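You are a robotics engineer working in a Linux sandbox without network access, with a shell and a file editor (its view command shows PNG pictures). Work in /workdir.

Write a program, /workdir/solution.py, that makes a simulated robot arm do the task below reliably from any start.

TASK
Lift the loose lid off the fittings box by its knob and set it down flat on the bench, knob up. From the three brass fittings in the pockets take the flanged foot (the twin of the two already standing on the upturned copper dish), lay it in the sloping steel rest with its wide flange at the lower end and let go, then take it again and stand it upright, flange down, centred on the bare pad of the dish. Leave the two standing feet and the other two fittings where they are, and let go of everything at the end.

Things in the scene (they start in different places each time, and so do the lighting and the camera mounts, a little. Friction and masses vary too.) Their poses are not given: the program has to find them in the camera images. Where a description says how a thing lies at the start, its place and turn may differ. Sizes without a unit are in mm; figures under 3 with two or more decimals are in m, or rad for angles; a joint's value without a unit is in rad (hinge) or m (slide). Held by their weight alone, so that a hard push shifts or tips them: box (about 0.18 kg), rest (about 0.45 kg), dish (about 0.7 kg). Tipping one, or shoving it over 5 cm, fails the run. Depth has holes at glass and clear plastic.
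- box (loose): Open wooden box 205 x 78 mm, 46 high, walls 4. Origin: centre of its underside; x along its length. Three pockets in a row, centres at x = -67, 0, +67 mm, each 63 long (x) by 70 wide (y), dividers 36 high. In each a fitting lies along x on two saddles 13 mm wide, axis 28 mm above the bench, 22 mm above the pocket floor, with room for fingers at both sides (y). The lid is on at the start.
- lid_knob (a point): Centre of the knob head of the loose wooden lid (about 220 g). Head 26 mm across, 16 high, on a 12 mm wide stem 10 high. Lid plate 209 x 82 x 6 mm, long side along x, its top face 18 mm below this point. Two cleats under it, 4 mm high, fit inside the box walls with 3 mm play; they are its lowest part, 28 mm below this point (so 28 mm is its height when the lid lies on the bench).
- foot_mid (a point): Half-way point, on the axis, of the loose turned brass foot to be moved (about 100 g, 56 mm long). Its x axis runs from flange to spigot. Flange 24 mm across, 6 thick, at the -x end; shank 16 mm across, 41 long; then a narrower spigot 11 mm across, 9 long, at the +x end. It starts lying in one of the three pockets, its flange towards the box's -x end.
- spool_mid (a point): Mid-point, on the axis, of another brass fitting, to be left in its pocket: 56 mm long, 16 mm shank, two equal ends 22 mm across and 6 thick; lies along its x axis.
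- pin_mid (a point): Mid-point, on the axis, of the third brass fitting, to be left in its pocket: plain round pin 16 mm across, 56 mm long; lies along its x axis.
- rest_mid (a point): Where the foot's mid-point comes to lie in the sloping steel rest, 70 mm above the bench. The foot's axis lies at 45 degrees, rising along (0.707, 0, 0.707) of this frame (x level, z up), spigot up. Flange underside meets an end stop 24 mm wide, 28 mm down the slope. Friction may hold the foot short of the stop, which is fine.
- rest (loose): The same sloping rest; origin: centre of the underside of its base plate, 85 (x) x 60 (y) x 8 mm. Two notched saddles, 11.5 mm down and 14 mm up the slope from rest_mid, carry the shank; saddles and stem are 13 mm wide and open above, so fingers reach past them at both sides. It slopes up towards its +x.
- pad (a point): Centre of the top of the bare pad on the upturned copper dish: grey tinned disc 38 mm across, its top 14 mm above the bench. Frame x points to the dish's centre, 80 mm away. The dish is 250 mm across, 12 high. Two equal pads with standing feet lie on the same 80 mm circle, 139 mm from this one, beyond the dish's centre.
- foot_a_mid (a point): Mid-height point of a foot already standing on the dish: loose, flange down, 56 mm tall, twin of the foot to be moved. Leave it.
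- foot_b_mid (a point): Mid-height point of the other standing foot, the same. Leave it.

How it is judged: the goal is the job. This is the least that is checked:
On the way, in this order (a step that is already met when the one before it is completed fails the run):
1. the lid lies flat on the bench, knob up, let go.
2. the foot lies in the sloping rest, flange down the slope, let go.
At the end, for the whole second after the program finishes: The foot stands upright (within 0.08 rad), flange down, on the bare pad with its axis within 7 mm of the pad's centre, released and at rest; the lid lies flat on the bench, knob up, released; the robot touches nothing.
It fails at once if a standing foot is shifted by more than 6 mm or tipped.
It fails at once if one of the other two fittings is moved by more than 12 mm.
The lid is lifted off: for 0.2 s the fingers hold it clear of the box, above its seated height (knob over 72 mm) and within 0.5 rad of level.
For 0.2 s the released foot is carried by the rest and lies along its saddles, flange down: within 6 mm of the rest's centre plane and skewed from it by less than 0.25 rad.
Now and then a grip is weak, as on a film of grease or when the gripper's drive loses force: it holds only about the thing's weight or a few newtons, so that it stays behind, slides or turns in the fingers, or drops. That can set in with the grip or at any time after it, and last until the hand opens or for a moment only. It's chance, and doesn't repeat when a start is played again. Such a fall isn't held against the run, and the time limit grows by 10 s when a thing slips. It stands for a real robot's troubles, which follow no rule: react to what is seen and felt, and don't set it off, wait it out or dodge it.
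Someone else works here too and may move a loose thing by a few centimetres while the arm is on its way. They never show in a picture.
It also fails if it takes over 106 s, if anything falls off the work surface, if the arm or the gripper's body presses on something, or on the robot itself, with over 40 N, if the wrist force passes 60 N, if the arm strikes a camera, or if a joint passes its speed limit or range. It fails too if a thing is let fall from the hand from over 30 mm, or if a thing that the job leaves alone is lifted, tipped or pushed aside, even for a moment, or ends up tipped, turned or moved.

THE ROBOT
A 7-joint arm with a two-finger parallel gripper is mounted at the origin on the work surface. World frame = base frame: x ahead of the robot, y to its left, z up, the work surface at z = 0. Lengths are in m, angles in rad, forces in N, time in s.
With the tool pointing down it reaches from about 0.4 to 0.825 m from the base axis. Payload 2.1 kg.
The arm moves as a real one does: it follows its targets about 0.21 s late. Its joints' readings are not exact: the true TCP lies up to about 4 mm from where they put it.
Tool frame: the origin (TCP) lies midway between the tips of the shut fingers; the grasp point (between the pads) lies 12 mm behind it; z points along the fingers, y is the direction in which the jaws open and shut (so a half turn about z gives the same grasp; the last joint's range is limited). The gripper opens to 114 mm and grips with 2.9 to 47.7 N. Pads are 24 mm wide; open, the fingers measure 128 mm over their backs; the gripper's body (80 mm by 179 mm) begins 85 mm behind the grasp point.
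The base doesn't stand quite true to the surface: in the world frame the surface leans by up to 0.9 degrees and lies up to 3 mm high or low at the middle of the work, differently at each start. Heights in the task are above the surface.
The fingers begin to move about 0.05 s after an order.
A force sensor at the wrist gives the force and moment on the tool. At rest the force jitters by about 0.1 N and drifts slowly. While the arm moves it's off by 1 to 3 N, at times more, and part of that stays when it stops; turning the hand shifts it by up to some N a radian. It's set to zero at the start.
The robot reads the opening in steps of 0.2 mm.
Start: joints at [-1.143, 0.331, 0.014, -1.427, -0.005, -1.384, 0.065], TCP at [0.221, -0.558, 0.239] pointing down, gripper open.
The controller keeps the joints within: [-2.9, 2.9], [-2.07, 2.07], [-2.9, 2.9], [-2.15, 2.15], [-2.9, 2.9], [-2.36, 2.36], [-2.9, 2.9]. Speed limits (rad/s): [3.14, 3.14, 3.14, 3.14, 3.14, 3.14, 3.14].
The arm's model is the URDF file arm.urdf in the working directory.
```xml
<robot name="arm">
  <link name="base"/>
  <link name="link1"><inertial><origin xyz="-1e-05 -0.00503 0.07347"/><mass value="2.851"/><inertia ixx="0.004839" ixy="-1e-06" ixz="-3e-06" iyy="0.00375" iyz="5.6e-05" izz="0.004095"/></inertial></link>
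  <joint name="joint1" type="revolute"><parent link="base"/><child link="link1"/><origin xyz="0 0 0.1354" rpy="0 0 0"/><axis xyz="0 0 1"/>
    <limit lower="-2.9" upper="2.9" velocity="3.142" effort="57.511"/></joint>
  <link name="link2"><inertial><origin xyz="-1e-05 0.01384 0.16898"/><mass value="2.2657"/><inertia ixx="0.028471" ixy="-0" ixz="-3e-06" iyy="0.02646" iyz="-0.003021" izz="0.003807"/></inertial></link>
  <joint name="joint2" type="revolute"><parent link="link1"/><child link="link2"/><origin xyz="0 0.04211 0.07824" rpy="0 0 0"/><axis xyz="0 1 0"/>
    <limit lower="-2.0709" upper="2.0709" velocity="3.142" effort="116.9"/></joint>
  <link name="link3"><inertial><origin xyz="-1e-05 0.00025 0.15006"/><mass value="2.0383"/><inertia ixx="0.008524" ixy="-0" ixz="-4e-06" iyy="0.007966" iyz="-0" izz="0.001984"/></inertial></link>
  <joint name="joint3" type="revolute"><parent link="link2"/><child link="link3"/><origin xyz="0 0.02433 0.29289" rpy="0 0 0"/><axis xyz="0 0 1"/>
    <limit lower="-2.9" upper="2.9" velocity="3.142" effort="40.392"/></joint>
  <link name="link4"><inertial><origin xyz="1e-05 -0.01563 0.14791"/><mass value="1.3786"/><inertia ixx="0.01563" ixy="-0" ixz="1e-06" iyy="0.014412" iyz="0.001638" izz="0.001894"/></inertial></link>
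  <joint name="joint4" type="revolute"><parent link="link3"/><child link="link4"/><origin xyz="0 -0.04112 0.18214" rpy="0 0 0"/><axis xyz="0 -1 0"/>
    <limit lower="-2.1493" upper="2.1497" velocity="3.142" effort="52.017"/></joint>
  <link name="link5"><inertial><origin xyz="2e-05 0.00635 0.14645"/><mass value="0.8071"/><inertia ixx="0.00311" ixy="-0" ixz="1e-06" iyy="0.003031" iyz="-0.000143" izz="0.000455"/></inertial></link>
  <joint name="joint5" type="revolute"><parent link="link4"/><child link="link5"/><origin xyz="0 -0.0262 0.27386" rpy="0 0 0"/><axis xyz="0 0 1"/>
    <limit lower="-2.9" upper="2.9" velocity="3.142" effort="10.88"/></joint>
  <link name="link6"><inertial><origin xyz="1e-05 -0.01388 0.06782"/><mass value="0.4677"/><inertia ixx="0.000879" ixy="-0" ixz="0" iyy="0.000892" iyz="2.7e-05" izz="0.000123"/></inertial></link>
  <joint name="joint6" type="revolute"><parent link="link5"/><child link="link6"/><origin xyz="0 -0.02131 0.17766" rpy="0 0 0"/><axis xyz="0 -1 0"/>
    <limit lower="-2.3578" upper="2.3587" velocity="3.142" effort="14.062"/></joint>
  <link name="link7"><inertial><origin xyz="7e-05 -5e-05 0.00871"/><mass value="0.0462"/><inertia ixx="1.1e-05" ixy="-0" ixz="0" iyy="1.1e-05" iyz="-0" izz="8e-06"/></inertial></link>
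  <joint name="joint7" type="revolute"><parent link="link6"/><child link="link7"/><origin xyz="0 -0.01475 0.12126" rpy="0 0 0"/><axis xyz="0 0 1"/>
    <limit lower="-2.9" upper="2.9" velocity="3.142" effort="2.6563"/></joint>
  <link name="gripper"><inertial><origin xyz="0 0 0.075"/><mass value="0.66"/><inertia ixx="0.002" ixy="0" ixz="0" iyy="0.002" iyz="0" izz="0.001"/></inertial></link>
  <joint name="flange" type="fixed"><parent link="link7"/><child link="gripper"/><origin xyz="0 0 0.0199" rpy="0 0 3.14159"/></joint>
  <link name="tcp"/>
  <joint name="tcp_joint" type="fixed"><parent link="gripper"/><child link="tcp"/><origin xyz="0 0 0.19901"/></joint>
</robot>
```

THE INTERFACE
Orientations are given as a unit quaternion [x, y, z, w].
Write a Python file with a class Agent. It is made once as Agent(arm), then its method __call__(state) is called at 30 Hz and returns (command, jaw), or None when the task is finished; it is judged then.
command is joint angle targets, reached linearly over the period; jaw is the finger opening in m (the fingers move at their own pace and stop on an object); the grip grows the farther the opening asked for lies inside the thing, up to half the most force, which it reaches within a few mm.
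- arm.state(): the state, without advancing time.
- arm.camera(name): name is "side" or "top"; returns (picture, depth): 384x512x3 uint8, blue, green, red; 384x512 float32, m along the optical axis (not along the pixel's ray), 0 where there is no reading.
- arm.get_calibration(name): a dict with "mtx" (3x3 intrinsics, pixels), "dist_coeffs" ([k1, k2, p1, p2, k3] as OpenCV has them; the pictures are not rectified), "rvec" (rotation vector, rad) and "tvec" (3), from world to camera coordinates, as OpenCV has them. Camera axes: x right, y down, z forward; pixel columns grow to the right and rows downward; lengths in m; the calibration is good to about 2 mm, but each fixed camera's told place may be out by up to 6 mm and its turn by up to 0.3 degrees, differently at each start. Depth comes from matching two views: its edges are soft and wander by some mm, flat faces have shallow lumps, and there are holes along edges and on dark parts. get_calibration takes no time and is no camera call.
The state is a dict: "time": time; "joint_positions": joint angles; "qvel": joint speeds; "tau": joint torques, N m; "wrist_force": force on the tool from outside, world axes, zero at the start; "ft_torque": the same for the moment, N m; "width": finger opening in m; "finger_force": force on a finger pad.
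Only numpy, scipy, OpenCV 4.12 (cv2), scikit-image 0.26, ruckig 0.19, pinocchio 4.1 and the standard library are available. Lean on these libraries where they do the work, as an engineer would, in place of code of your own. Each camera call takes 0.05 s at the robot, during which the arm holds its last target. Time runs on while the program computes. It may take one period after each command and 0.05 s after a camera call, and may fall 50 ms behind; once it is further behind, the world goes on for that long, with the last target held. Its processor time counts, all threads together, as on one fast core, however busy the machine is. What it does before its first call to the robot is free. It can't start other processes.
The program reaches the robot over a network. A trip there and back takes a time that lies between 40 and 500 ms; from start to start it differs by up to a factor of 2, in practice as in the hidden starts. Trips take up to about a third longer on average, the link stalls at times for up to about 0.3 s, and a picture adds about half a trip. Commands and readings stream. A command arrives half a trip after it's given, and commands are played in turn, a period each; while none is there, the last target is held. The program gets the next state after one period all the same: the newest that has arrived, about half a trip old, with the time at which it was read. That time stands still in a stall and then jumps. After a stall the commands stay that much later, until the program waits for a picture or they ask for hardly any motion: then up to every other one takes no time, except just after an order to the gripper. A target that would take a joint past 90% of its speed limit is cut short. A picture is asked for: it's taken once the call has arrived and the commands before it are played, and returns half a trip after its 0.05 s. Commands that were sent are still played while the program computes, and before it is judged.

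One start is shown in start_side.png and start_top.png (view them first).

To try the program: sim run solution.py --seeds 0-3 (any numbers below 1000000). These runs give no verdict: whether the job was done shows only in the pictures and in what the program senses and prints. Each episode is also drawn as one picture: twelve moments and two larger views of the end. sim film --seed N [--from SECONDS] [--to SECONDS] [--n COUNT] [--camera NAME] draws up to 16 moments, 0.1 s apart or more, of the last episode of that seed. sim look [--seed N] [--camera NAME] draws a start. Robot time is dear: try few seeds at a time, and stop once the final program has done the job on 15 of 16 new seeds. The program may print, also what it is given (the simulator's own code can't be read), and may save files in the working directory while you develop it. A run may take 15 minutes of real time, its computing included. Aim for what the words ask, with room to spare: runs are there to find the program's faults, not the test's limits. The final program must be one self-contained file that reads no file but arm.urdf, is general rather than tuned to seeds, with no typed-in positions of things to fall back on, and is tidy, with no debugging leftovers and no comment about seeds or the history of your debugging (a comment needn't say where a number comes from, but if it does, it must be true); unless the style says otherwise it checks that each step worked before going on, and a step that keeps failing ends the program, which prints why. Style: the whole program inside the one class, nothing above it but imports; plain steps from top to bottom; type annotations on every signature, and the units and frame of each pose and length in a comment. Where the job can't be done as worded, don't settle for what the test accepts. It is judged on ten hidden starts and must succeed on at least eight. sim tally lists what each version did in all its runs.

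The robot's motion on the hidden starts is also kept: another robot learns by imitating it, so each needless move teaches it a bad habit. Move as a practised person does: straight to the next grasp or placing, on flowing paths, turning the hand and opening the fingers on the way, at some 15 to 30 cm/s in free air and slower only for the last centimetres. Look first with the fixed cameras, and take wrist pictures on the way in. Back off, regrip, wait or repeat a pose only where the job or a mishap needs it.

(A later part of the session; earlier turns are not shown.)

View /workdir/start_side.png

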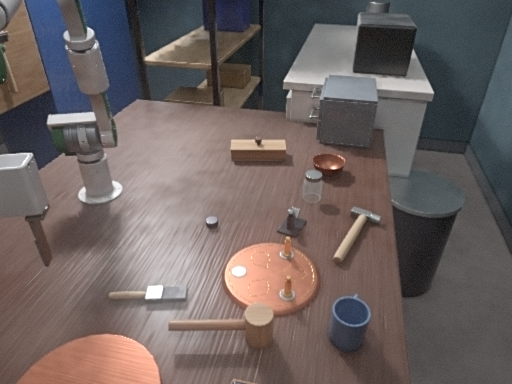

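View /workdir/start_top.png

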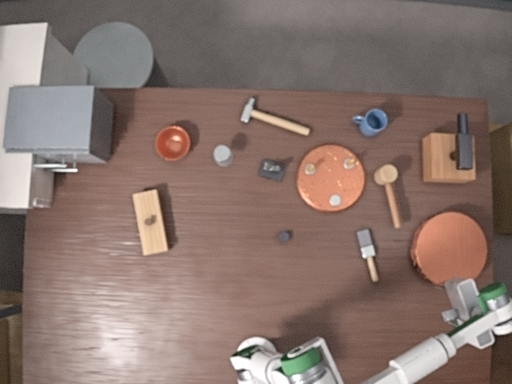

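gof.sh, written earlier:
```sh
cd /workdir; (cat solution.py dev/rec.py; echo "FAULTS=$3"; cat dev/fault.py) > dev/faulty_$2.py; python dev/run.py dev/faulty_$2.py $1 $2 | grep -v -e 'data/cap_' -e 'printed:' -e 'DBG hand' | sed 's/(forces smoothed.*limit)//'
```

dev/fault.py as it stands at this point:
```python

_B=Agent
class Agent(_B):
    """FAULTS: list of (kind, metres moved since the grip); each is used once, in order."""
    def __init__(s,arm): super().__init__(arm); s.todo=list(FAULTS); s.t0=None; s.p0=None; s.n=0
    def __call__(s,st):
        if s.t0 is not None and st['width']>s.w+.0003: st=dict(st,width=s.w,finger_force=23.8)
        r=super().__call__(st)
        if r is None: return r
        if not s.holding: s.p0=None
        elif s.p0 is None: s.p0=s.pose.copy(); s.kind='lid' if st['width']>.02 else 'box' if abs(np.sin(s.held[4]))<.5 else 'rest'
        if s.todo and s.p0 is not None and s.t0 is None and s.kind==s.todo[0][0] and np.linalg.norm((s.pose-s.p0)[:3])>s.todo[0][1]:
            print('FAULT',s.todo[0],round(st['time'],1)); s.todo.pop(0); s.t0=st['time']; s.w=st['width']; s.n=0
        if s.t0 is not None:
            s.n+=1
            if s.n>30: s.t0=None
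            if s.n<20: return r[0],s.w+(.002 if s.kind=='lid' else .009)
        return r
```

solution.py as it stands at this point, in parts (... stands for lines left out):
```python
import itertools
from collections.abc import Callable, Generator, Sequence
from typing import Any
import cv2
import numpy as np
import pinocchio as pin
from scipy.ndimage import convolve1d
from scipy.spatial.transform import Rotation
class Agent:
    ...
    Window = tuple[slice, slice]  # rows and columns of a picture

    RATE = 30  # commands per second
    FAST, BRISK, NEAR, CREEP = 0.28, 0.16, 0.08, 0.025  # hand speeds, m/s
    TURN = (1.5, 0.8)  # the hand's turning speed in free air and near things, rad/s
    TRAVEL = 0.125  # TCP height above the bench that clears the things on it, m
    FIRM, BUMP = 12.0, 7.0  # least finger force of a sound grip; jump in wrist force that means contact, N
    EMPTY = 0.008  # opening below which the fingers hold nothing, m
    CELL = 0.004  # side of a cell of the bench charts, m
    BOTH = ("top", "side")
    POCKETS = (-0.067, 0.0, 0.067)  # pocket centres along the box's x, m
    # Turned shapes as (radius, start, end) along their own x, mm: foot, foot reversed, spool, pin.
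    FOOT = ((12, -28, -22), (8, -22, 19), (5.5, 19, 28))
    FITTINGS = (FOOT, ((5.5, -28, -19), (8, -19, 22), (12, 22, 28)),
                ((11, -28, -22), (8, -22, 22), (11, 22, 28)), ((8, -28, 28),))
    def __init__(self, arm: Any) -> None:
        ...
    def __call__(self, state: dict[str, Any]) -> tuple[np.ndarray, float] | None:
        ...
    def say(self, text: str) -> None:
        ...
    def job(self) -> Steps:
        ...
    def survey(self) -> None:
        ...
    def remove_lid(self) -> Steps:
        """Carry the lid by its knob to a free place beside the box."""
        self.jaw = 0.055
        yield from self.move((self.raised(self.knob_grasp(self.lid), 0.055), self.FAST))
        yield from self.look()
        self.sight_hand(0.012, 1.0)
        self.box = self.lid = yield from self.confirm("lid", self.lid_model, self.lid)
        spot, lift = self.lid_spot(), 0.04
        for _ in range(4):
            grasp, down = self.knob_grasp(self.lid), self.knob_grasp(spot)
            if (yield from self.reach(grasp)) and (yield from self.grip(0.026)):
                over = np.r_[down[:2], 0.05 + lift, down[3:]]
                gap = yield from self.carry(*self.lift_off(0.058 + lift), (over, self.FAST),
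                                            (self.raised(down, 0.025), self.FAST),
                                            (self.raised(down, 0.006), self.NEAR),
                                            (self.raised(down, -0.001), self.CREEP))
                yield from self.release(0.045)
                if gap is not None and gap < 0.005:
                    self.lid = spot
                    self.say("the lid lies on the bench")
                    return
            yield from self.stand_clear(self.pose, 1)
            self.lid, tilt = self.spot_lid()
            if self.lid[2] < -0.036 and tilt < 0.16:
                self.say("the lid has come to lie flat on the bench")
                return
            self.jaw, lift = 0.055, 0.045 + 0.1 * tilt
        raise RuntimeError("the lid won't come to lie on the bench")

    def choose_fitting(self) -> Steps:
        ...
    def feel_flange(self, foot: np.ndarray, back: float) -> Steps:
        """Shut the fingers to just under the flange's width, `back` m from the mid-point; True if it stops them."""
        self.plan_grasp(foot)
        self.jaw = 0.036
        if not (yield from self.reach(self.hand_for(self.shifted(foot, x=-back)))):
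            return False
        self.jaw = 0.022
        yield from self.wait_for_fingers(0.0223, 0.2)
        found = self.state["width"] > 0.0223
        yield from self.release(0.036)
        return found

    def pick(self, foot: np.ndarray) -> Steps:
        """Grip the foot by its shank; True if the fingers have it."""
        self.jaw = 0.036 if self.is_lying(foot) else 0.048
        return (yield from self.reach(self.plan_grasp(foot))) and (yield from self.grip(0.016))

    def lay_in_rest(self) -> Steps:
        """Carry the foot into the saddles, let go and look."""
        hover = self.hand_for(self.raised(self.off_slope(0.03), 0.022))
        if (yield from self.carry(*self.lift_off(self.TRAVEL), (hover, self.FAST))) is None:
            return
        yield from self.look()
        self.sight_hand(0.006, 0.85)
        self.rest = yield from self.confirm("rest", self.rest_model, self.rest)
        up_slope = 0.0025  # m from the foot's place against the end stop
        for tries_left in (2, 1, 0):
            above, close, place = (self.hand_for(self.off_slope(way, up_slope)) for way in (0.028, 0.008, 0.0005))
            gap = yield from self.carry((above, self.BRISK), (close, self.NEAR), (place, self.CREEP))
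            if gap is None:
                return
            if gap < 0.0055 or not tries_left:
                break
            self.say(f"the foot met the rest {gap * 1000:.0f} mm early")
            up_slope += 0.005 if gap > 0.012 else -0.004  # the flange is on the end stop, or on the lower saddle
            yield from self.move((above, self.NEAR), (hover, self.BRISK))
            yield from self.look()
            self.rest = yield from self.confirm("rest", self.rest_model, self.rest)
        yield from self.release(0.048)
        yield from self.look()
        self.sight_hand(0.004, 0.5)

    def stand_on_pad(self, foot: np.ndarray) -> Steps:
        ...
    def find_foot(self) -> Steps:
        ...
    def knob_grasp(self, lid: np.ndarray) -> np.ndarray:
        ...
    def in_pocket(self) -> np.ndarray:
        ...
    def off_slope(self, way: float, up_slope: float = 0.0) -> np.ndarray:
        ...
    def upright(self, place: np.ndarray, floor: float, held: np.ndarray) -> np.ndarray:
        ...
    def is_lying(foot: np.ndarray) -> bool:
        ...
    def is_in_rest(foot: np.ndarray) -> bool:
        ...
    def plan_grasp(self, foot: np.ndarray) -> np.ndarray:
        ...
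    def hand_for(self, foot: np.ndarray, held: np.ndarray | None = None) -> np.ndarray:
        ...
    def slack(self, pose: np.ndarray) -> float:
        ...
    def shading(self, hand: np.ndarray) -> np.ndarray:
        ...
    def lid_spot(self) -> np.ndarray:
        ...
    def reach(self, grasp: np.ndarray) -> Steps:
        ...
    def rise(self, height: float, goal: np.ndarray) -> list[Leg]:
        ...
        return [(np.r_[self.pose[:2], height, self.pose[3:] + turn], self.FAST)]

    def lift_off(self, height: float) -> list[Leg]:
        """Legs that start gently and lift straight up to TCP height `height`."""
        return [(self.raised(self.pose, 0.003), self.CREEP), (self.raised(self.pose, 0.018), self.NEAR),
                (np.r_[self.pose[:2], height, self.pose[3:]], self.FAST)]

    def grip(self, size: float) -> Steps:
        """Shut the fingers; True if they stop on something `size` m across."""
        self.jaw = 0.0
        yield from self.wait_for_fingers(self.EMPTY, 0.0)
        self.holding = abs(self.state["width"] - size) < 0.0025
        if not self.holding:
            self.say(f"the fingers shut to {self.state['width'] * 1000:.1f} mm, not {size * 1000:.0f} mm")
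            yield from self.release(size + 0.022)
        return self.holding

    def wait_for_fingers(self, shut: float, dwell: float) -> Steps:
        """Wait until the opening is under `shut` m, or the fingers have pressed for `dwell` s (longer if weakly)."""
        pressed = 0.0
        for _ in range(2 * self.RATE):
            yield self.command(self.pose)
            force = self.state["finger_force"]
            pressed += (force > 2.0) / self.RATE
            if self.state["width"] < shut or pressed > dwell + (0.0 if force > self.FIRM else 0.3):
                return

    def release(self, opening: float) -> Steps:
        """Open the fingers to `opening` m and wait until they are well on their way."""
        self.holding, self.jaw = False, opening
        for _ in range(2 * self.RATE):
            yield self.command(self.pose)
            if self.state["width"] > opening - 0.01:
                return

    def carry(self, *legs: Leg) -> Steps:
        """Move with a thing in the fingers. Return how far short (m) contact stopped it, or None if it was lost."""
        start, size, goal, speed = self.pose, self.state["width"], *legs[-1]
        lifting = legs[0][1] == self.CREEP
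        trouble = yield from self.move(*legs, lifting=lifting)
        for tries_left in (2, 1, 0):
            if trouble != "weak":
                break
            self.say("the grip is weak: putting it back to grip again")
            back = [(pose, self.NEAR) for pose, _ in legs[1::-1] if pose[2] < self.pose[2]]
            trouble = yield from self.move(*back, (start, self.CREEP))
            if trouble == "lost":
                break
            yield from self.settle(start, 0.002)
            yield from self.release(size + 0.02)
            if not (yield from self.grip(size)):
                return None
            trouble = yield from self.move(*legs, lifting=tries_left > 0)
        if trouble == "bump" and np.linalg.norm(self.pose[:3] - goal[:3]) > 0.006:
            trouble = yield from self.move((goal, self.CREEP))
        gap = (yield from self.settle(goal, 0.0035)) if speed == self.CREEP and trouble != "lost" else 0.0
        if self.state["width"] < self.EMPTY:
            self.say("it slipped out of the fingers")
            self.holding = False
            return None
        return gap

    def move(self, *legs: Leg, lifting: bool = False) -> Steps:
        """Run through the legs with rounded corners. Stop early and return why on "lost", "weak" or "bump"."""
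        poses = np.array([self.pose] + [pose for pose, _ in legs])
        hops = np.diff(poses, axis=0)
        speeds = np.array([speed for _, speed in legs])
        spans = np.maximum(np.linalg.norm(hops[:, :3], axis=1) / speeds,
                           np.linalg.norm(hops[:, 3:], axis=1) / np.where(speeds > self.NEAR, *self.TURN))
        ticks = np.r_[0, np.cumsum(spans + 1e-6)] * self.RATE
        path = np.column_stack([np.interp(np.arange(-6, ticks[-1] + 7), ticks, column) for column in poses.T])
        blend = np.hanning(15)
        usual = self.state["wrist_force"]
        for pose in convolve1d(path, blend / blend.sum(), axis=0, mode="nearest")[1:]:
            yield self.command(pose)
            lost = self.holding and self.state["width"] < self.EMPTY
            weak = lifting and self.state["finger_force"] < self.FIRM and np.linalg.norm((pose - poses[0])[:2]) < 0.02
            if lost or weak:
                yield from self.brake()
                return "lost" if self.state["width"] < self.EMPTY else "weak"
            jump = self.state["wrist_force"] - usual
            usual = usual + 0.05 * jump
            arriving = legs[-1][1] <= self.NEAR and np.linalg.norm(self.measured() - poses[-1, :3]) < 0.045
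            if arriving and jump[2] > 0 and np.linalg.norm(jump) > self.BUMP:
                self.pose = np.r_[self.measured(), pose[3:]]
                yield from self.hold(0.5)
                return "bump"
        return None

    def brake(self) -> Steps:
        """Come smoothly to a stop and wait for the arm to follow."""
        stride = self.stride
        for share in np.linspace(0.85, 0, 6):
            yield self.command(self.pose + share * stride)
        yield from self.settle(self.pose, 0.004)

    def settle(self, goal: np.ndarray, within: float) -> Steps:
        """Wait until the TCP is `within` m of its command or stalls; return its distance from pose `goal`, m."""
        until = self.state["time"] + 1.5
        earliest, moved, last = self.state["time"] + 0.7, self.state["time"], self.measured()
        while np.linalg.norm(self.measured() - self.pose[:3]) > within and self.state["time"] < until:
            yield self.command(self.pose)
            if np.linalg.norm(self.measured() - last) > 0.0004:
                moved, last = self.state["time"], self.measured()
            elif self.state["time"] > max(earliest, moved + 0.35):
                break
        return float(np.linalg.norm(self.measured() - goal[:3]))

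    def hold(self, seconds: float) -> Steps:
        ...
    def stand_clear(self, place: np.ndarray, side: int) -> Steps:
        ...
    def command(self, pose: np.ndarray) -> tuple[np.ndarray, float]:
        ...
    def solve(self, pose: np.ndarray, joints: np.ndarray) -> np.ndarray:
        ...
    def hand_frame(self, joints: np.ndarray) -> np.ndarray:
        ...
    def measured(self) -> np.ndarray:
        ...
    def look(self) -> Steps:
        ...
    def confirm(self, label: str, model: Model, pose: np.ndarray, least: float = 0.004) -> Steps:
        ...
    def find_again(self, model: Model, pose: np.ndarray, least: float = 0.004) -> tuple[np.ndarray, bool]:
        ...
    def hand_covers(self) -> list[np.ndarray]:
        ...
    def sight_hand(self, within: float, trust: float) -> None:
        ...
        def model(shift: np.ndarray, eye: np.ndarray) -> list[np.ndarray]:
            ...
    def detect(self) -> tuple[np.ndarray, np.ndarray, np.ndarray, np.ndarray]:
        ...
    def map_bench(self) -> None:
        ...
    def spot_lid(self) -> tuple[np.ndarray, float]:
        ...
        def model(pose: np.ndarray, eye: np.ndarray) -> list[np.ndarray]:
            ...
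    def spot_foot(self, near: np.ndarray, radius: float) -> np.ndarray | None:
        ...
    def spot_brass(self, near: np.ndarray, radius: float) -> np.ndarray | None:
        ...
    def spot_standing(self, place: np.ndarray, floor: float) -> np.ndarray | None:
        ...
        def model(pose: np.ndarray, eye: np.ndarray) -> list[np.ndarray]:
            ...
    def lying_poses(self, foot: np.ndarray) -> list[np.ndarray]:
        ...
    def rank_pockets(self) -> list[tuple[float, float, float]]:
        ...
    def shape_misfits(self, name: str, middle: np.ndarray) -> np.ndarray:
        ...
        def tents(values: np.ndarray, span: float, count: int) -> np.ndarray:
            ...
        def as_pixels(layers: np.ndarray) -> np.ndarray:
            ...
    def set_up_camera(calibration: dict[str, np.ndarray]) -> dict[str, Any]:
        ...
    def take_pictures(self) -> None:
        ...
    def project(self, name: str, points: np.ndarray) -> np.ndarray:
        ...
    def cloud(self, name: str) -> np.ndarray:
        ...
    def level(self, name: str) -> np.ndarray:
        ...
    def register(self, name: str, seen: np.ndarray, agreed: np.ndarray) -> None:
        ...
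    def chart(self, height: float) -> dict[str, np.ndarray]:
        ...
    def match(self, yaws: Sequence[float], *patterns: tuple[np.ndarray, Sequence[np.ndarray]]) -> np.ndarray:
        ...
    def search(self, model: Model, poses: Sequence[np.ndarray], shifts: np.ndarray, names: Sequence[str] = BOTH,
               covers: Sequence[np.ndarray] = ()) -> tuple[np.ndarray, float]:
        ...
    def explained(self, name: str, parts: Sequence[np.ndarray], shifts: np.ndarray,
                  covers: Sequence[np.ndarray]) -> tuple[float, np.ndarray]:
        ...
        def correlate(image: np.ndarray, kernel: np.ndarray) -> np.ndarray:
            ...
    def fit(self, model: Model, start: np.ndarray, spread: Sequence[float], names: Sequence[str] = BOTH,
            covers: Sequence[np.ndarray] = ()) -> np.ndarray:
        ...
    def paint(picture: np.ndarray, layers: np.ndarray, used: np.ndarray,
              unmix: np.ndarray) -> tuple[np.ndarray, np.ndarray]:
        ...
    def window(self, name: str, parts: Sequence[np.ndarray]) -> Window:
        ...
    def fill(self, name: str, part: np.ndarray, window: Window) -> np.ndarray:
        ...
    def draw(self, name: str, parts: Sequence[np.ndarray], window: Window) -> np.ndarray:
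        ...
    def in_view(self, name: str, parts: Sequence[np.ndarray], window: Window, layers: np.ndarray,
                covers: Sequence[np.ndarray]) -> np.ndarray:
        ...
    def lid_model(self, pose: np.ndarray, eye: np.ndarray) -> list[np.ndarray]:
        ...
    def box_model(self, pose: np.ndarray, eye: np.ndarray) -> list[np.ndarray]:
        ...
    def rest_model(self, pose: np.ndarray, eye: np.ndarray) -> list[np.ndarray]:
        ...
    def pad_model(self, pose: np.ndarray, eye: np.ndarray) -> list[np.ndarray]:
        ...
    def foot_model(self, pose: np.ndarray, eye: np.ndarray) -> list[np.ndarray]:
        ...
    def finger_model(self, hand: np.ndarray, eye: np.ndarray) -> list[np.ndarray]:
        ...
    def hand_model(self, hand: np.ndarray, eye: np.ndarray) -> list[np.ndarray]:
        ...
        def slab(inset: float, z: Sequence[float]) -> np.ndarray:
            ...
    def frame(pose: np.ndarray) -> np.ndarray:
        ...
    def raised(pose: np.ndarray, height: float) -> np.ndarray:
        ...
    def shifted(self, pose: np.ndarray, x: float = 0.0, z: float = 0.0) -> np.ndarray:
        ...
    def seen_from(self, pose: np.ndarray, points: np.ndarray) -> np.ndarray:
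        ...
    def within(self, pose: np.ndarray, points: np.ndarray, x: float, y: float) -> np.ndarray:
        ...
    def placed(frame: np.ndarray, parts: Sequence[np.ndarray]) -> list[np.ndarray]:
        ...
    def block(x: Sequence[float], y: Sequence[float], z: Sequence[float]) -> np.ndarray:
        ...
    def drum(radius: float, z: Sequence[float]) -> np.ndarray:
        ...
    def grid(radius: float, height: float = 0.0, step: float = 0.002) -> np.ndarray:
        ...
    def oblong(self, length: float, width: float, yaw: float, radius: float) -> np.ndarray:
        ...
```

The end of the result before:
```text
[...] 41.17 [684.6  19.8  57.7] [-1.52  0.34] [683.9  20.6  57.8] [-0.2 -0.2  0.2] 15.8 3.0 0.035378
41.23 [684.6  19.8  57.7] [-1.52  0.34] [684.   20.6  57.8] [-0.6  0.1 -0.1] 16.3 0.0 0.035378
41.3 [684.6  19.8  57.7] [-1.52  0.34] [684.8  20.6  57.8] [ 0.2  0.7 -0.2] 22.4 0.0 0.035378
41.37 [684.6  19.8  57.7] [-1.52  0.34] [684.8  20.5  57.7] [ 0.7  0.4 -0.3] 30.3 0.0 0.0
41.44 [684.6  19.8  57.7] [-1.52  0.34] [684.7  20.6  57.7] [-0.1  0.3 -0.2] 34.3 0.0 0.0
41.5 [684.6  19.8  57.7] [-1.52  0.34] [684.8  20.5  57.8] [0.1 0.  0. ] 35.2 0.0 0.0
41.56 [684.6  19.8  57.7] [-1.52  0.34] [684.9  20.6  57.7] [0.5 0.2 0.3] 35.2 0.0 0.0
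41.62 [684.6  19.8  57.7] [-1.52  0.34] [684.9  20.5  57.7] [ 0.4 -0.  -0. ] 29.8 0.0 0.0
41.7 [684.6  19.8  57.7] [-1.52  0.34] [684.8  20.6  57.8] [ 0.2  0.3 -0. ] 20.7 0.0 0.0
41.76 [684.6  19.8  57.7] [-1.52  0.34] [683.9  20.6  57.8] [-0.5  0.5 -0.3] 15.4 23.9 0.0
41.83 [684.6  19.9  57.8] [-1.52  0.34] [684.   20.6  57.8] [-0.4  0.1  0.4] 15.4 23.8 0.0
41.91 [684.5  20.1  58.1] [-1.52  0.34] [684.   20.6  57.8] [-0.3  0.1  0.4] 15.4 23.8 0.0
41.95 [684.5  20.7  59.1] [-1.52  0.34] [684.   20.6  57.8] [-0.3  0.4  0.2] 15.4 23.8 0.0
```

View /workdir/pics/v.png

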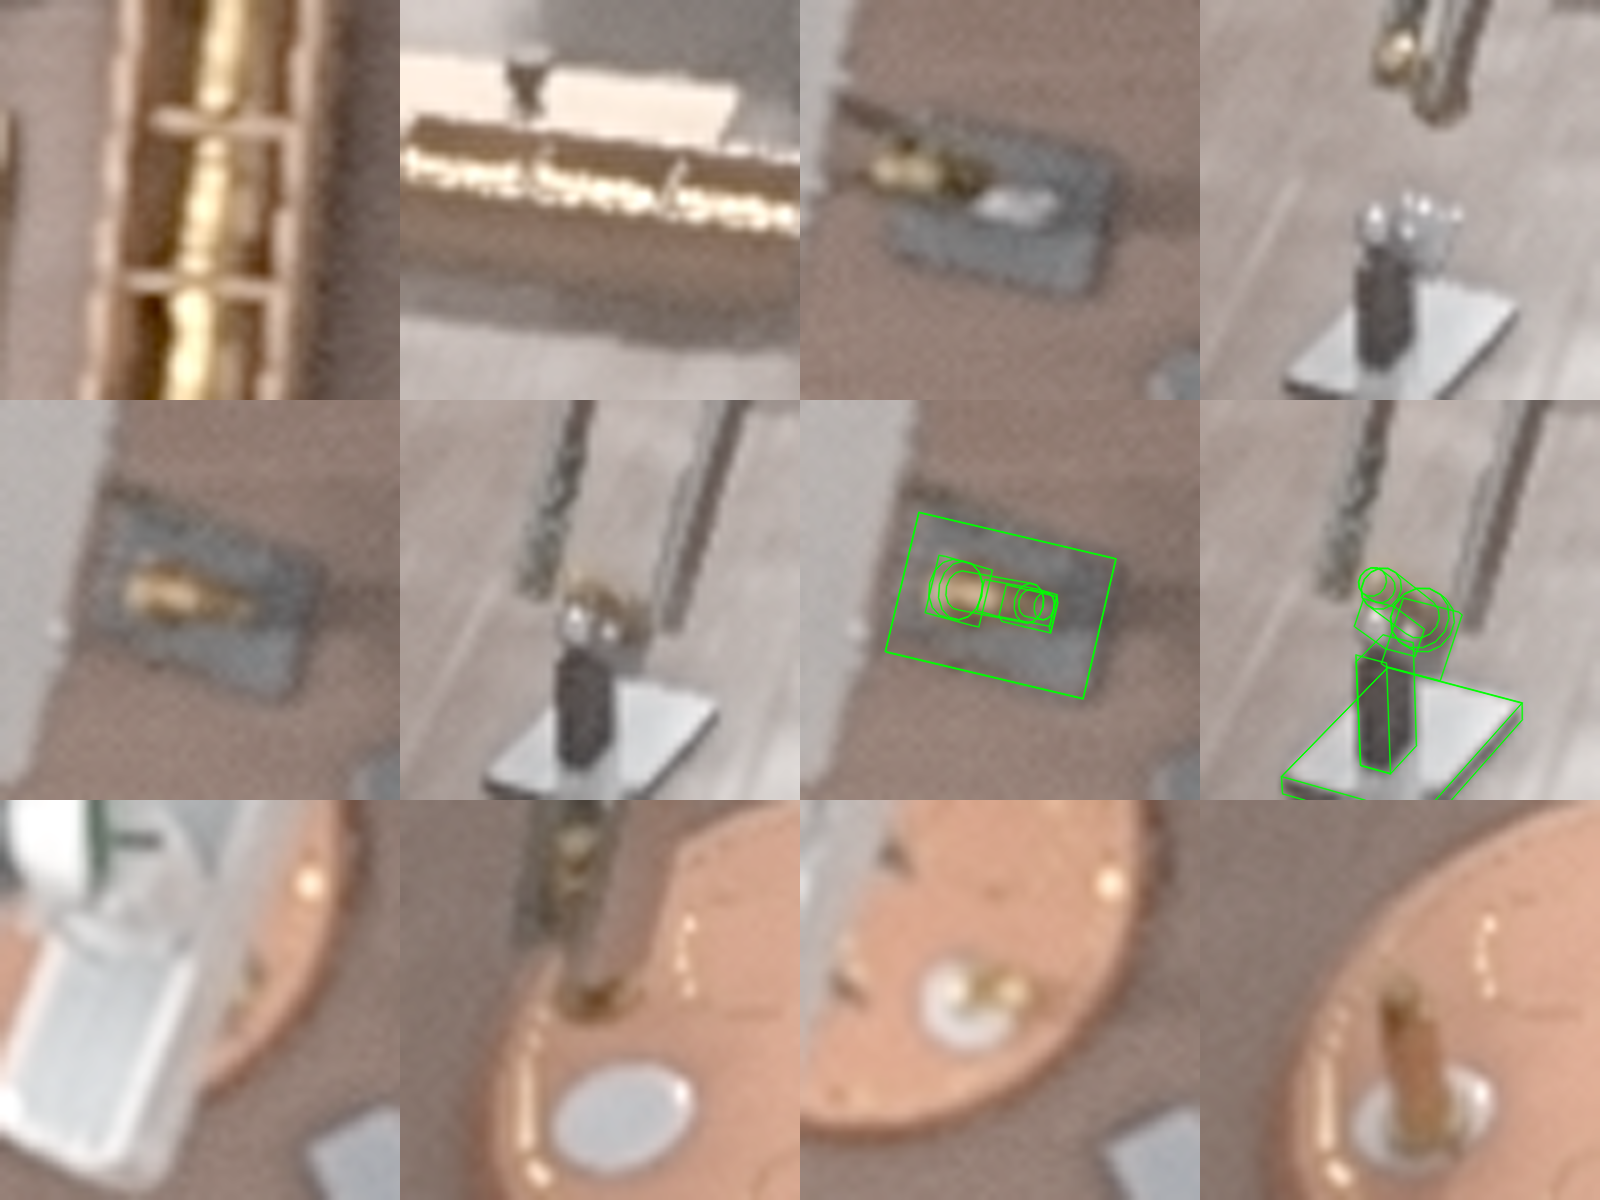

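```bash
cd /workdir && export OMP_NUM_THREADS=1 && python - <<'E'
s=open('solution.py').read()
def R(a,b):
    global s
    assert s.count(a)==1,a
    s=s.replace(a,b)
def between(a,b,new):
    global s
    i=s.index(a); j=s.index(b,i); s=s[:i]+new+s[j:]
R("    EMPTY = 0.008  # opening below which the fingers hold nothing, m\n","    KNOB, SHANK = 0.026, 0.016  # widths of what is gripped, m\n")
R("self.grip(0.026)","self.grip(self.KNOB)"); R("self.grip(0.016)","self.grip(self.SHANK)")
between("    def grip(","    def release(",'''    def grip(self, size: float) -> Steps:
        """Shut the fingers to 3 mm under `size` m; True if they stop on something of that size."""
        self.holding = (yield from self.squeeze(size - 0.003)) and self.state["width"] < size + 0.0025
        if not self.holding:
            self.say(f"the fingers shut to {self.state['width'] * 1000:.1f} mm, not {size * 1000:.0f} mm")
            yield from self.release(size + 0.022)
        return self.holding

    def squeeze(self, opening: float) -> Steps:
        """Shut the fingers to `opening` m; True if something stops them. A faint force is given time to grow."""
        self.jaw, pressed = opening, 0.0
        for _ in range(2 * self.RATE):
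            yield self.command(self.pose)
            pressed += (self.state["finger_force"] > 2.0) / self.RATE
            if self.is_empty() or self.state["finger_force"] > self.FIRM or pressed > 0.3:
                break
        return not self.is_empty()

    def is_empty(self) -> bool:
        """Whether the fingers have come all the way to the opening asked for."""
        return self.state["width"] < self.jaw + 0.0004

''')
R('''        self.jaw = 0.022
        yield from self.wait_for_fingers(0.0223, 0.2)
        found = self.state["width"] > 0.0223
''','''        found = yield from self.squeeze(0.022)
''')
between("    def carry(","    def settle(",'''    def carry(self, *legs: Leg) -> Steps:
        """Move with a thing in the fingers. Return how far short (m) contact stopped it, or None if it was lost."""
        start, size, goal, speed = self.pose, self.jaw + 0.003, *legs[-1]
        weak = yield from self.move(*legs, lifting=legs[0][1] == self.CREEP)
        for tries_left in (2, 1, 0):
            if not weak or self.is_empty():
                break
            self.say("the grip is weak: putting it back to grip again")
            back = [(pose, self.NEAR / 2) for pose, _ in legs[1::-1] if pose[2] < self.pose[2]]
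            yield from self.move(*back, (start, self.CREEP))
            yield from self.touch_down(start)
            if self.is_empty():
                break
            yield from self.release(size + 0.02)
            if not (yield from self.grip(size)):
                return None
            weak = yield from self.move(*legs, lifting=tries_left > 0)
        gap = (yield from self.touch_down(goal)) if speed == self.CREEP and not self.is_empty() else 0.0
        if self.is_empty():
            self.say("it slipped out of the fingers")
            self.holding = False
            return None
        return gap

    def touch_down(self, goal: np.ndarray) -> Steps:
        """Wait for the TCP to arrive, and ease off if it can't; return its distance from pose `goal`, m."""
        gap = yield from self.settle(goal, 0.0035)
        if np.linalg.norm(self.measured() - self.pose[:3]) > 0.0035:
            yield from self.halt()
        return gap

    def move(self, *legs: Leg, lifting: bool = False) -> Steps:
        """Run through the legs with rounded corners; stop on contact or when the thing in the fingers is lost.

        With `lifting`, also stop and return True if the grip weakens while the thing can still be put back.
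        """
        poses = np.array([self.pose] + [pose for pose, _ in legs])
        hops = np.diff(poses, axis=0)
        speeds = np.array([speed for _, speed in legs])
        spans = np.maximum(np.linalg.norm(hops[:, :3], axis=1) / speeds,
                           np.linalg.norm(hops[:, 3:], axis=1) / np.where(speeds > self.NEAR, *self.TURN))
        ticks = np.r_[0, np.cumsum(spans + 1e-6)] * self.RATE
        path = np.column_stack([np.interp(np.arange(-6, ticks[-1] + 7), ticks, column) for column in poses.T])
        blend = np.hanning(15)
        usual = self.state["wrist_force"]
        for pose in convolve1d(path, blend / blend.sum(), axis=0, mode="nearest")[1:]:
            yield self.command(pose)
            jump = self.state["wrist_force"] - usual
            usual = usual + 0.05 * jump
            arriving = speeds[-1] <= self.NEAR and np.linalg.norm(self.measured() - poses[-1, :3]) < 0.045
            bump = arriving and jump[2] > 0 and np.linalg.norm(jump) > self.BUMP
            weak = lifting and self.state["finger_force"] < self.FIRM and np.linalg.norm((pose - poses[0])[:2]) < 0.02
            if bump or weak or (self.holding and self.is_empty()):
                yield from self.halt()
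                if bump and speeds.max() > self.CREEP and self.state["wrist_force"][2] < usual[2] + 2.5:
                    yield from self.move((poses[-1], self.CREEP))  # the force has gone again: feel the way on
                return weak
        return False

    def halt(self) -> Steps:
        """Stop and wait for the arm to follow. A hand on its way down is called back to where it was last read."""
        start, lag = self.pose, self.measured() - self.pose[:3]
        way = np.r_[lag, 0, 0] if lag[2] > 0.7 * np.linalg.norm(lag[:2]) else 2.5 * self.stride
        for share in (0.35, 0.65, 0.85, 0.95, 1.0):
            yield self.command(start + share * way)
        yield from self.hold(0.45)

''')
between("        up_slope = 0.0025  # m","        yield from self.release(0.048)",'''        for up_slope in (0.0025, 0.0075):  # m from the foot's place against the end stop
            above, close, place = (self.hand_for(self.off_slope(way, up_slope)) for way in (0.028, 0.008, 0.0005))
            gap = yield from self.carry((above, self.BRISK), (close, self.NEAR), (place, self.CREEP))
            if gap is None:
                return
            if gap < 0.012:
                break
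            self.say(f"the foot met the rest {gap * 1000:.0f} mm early")
            if up_slope < 0.005:
                yield from self.move((above, self.NEAR), (hover, self.BRISK))
                yield from self.look()
                self.rest = yield from self.confirm("rest", self.rest_model, self.rest)
''')
R('''"""Shut the fingers to just under the flange's width, `back` m from the mid-point; True if it stops them."""''','''"""Shut the fingers to the spool's width, `back` m from the mid-point; True if the wider flange stops them."""''')
open('solution.py','w').write(s)
s=open('dev/fault.py').read()
s=s.replace("np.linalg.norm((s.pose-s.p0)[:3])","np.linalg.norm(s.measured()-s.p0[:3])").replace("s.n>30","s.n>20").replace("s.n<20","s.n<12")
open('dev/fault.py','w').write(s)
E
grep -n "EMPTY\|brake\|wait_for" solution.py; bash dev/gof.sh 32 f "[('lid',.005),('box',.15)]"; bash dev/gof.sh 33 g "[('lid',.09),('rest',.1)]";  bash dev/gof.sh 34 h "[('box',.008),('rest',.2)]"; sim tally | tail -4
```

```text
seed 32: ran (44.15 s, 1.93 s of it while the program computed)
  peaks : {'wrist_N': 3.38, 'joint_speed': 0.55}
    FAULT ('lid', 0.005) 7.9
      9.3 s  it slipped out of the fingers
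     12.5 s  the lid has come to lie flat on the bench
     12.5 s  DBG pockets [(-19.49, 0.067, 0), (-18.1, 0.0, 0), (-17.55, -0.067, 3)]
     15.8 s  the foot is in the pocket at +67 mm (seen)
    FAULT ('box', 0.15) 19.1
     21.4 s  it slipped out of the fingers
     21.4 s  looking for the foot
     23.8 s  DBG slope 1.6 1.4
     23.8 s  DBG blob 10.2 [ 6.3 15.8] [ 0.607 -0.012  0.025] 1.39
     33.8 s  DBG slope 26.4 17.7
     33.8 s  the foot lies in the rest
     42.7 s  DBG standing 47 [ 1.8 -1. ]
     42.7 s  the foot stands 2.1 mm from the pad's centre
seed 32 drawn, picture: /workdir/pics/film_51_32.png
1 run

seed 33: ran (53.15 s, 2.04 s of it while the program computed)
  peaks : {'wrist_N': 43.78, 'joint_speed': 0.83}; upsets: ['rest was moved 18 mm at 19.0 s']
    FAULT ('lid', 0.09) 8.5
      9.6 s  it slipped out of the fingers
     12.8 s  the lid has come to lie flat on the bench
     12.8 s  DBG pockets [(-20.83, 0.0, 0), (-18.49, 0.0, 3), (-18.25, 0.067, 3)]
     15.7 s  the foot is in the pocket at +0 mm (seen)
     20.5 s  the rest has moved by 18 mm
     23.2 s  DBG slope 28.3 20.1
     23.2 s  the foot lies in the rest
    FAULT ('rest', 0.1) 27.3
     29.6 s  it slipped out of the fingers
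     29.6 s  looking for the foot
     32.1 s  DBG slope 1.9 3.0
     32.1 s  DBG blob 8.5 [ 5.8 15.1] [ 0.599 -0.118  0.025] 2.29
     42.2 s  DBG slope 29.9 20.4
     42.2 s  the foot lies in the rest
     51.7 s  DBG standing 27 [ 2.1 -0.6]
     51.7 s  the foot stands 2.2 mm from the pad's centre
seed 33 drawn, picture: /workdir/pics/film_52_33.png
1 run

seed 34: ran (40.17 s, 1.59 s of it while the program computed)
  peaks : {'wrist_N': 45.66, 'joint_speed': 0.6}
      9.7 s  the lid lies on the bench
     10.7 s  DBG pockets [(-22.46, 0.067, 0), (-21.97, 0.0, 0), (-21.6, 0.067, 3)]
     15.5 s  the foot is in the pocket at +67 mm (felt)
    FAULT ('box', 0.008) 17.7
     19.3 s  it slipped out of the fingers
     19.3 s  looking for the foot
     21.7 s  DBG slope 3.5 3.4
     21.7 s  DBG blob 5.1 [ 8.7 13.5] [0.547 0.234 0.025] -3.02
     31.0 s  DBG slope 3.4 3.3
     31.0 s  DBG blob 5.0 [ 7.4 13.4] [0.569 0.235 0.025] 2.50
     38.7 s  giving up: the foot is nowhere to be seen or can't be reached
seed 34 drawn, picture: /workdir/pics/film_53_34.png
1 run

version 12, dev/faulty_f.py: 1 runs, on seeds 32; peak wrist force 3 N, highest fall 84 mm, largest shift of a thing to be left alone 1 mm
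version 13, dev/faulty_g.py: 1 runs, on seeds 33; peak wrist force 44 N, highest fall 55 mm, largest shift of a thing to be left alone 144 mm
version 14, dev/faulty_h.py: 1 runs, on seeds 34; peak wrist force 46 N, highest fall 43 mm, largest shift of a thing to be left alone 38 mm
The program as it stands hasn't run.
```

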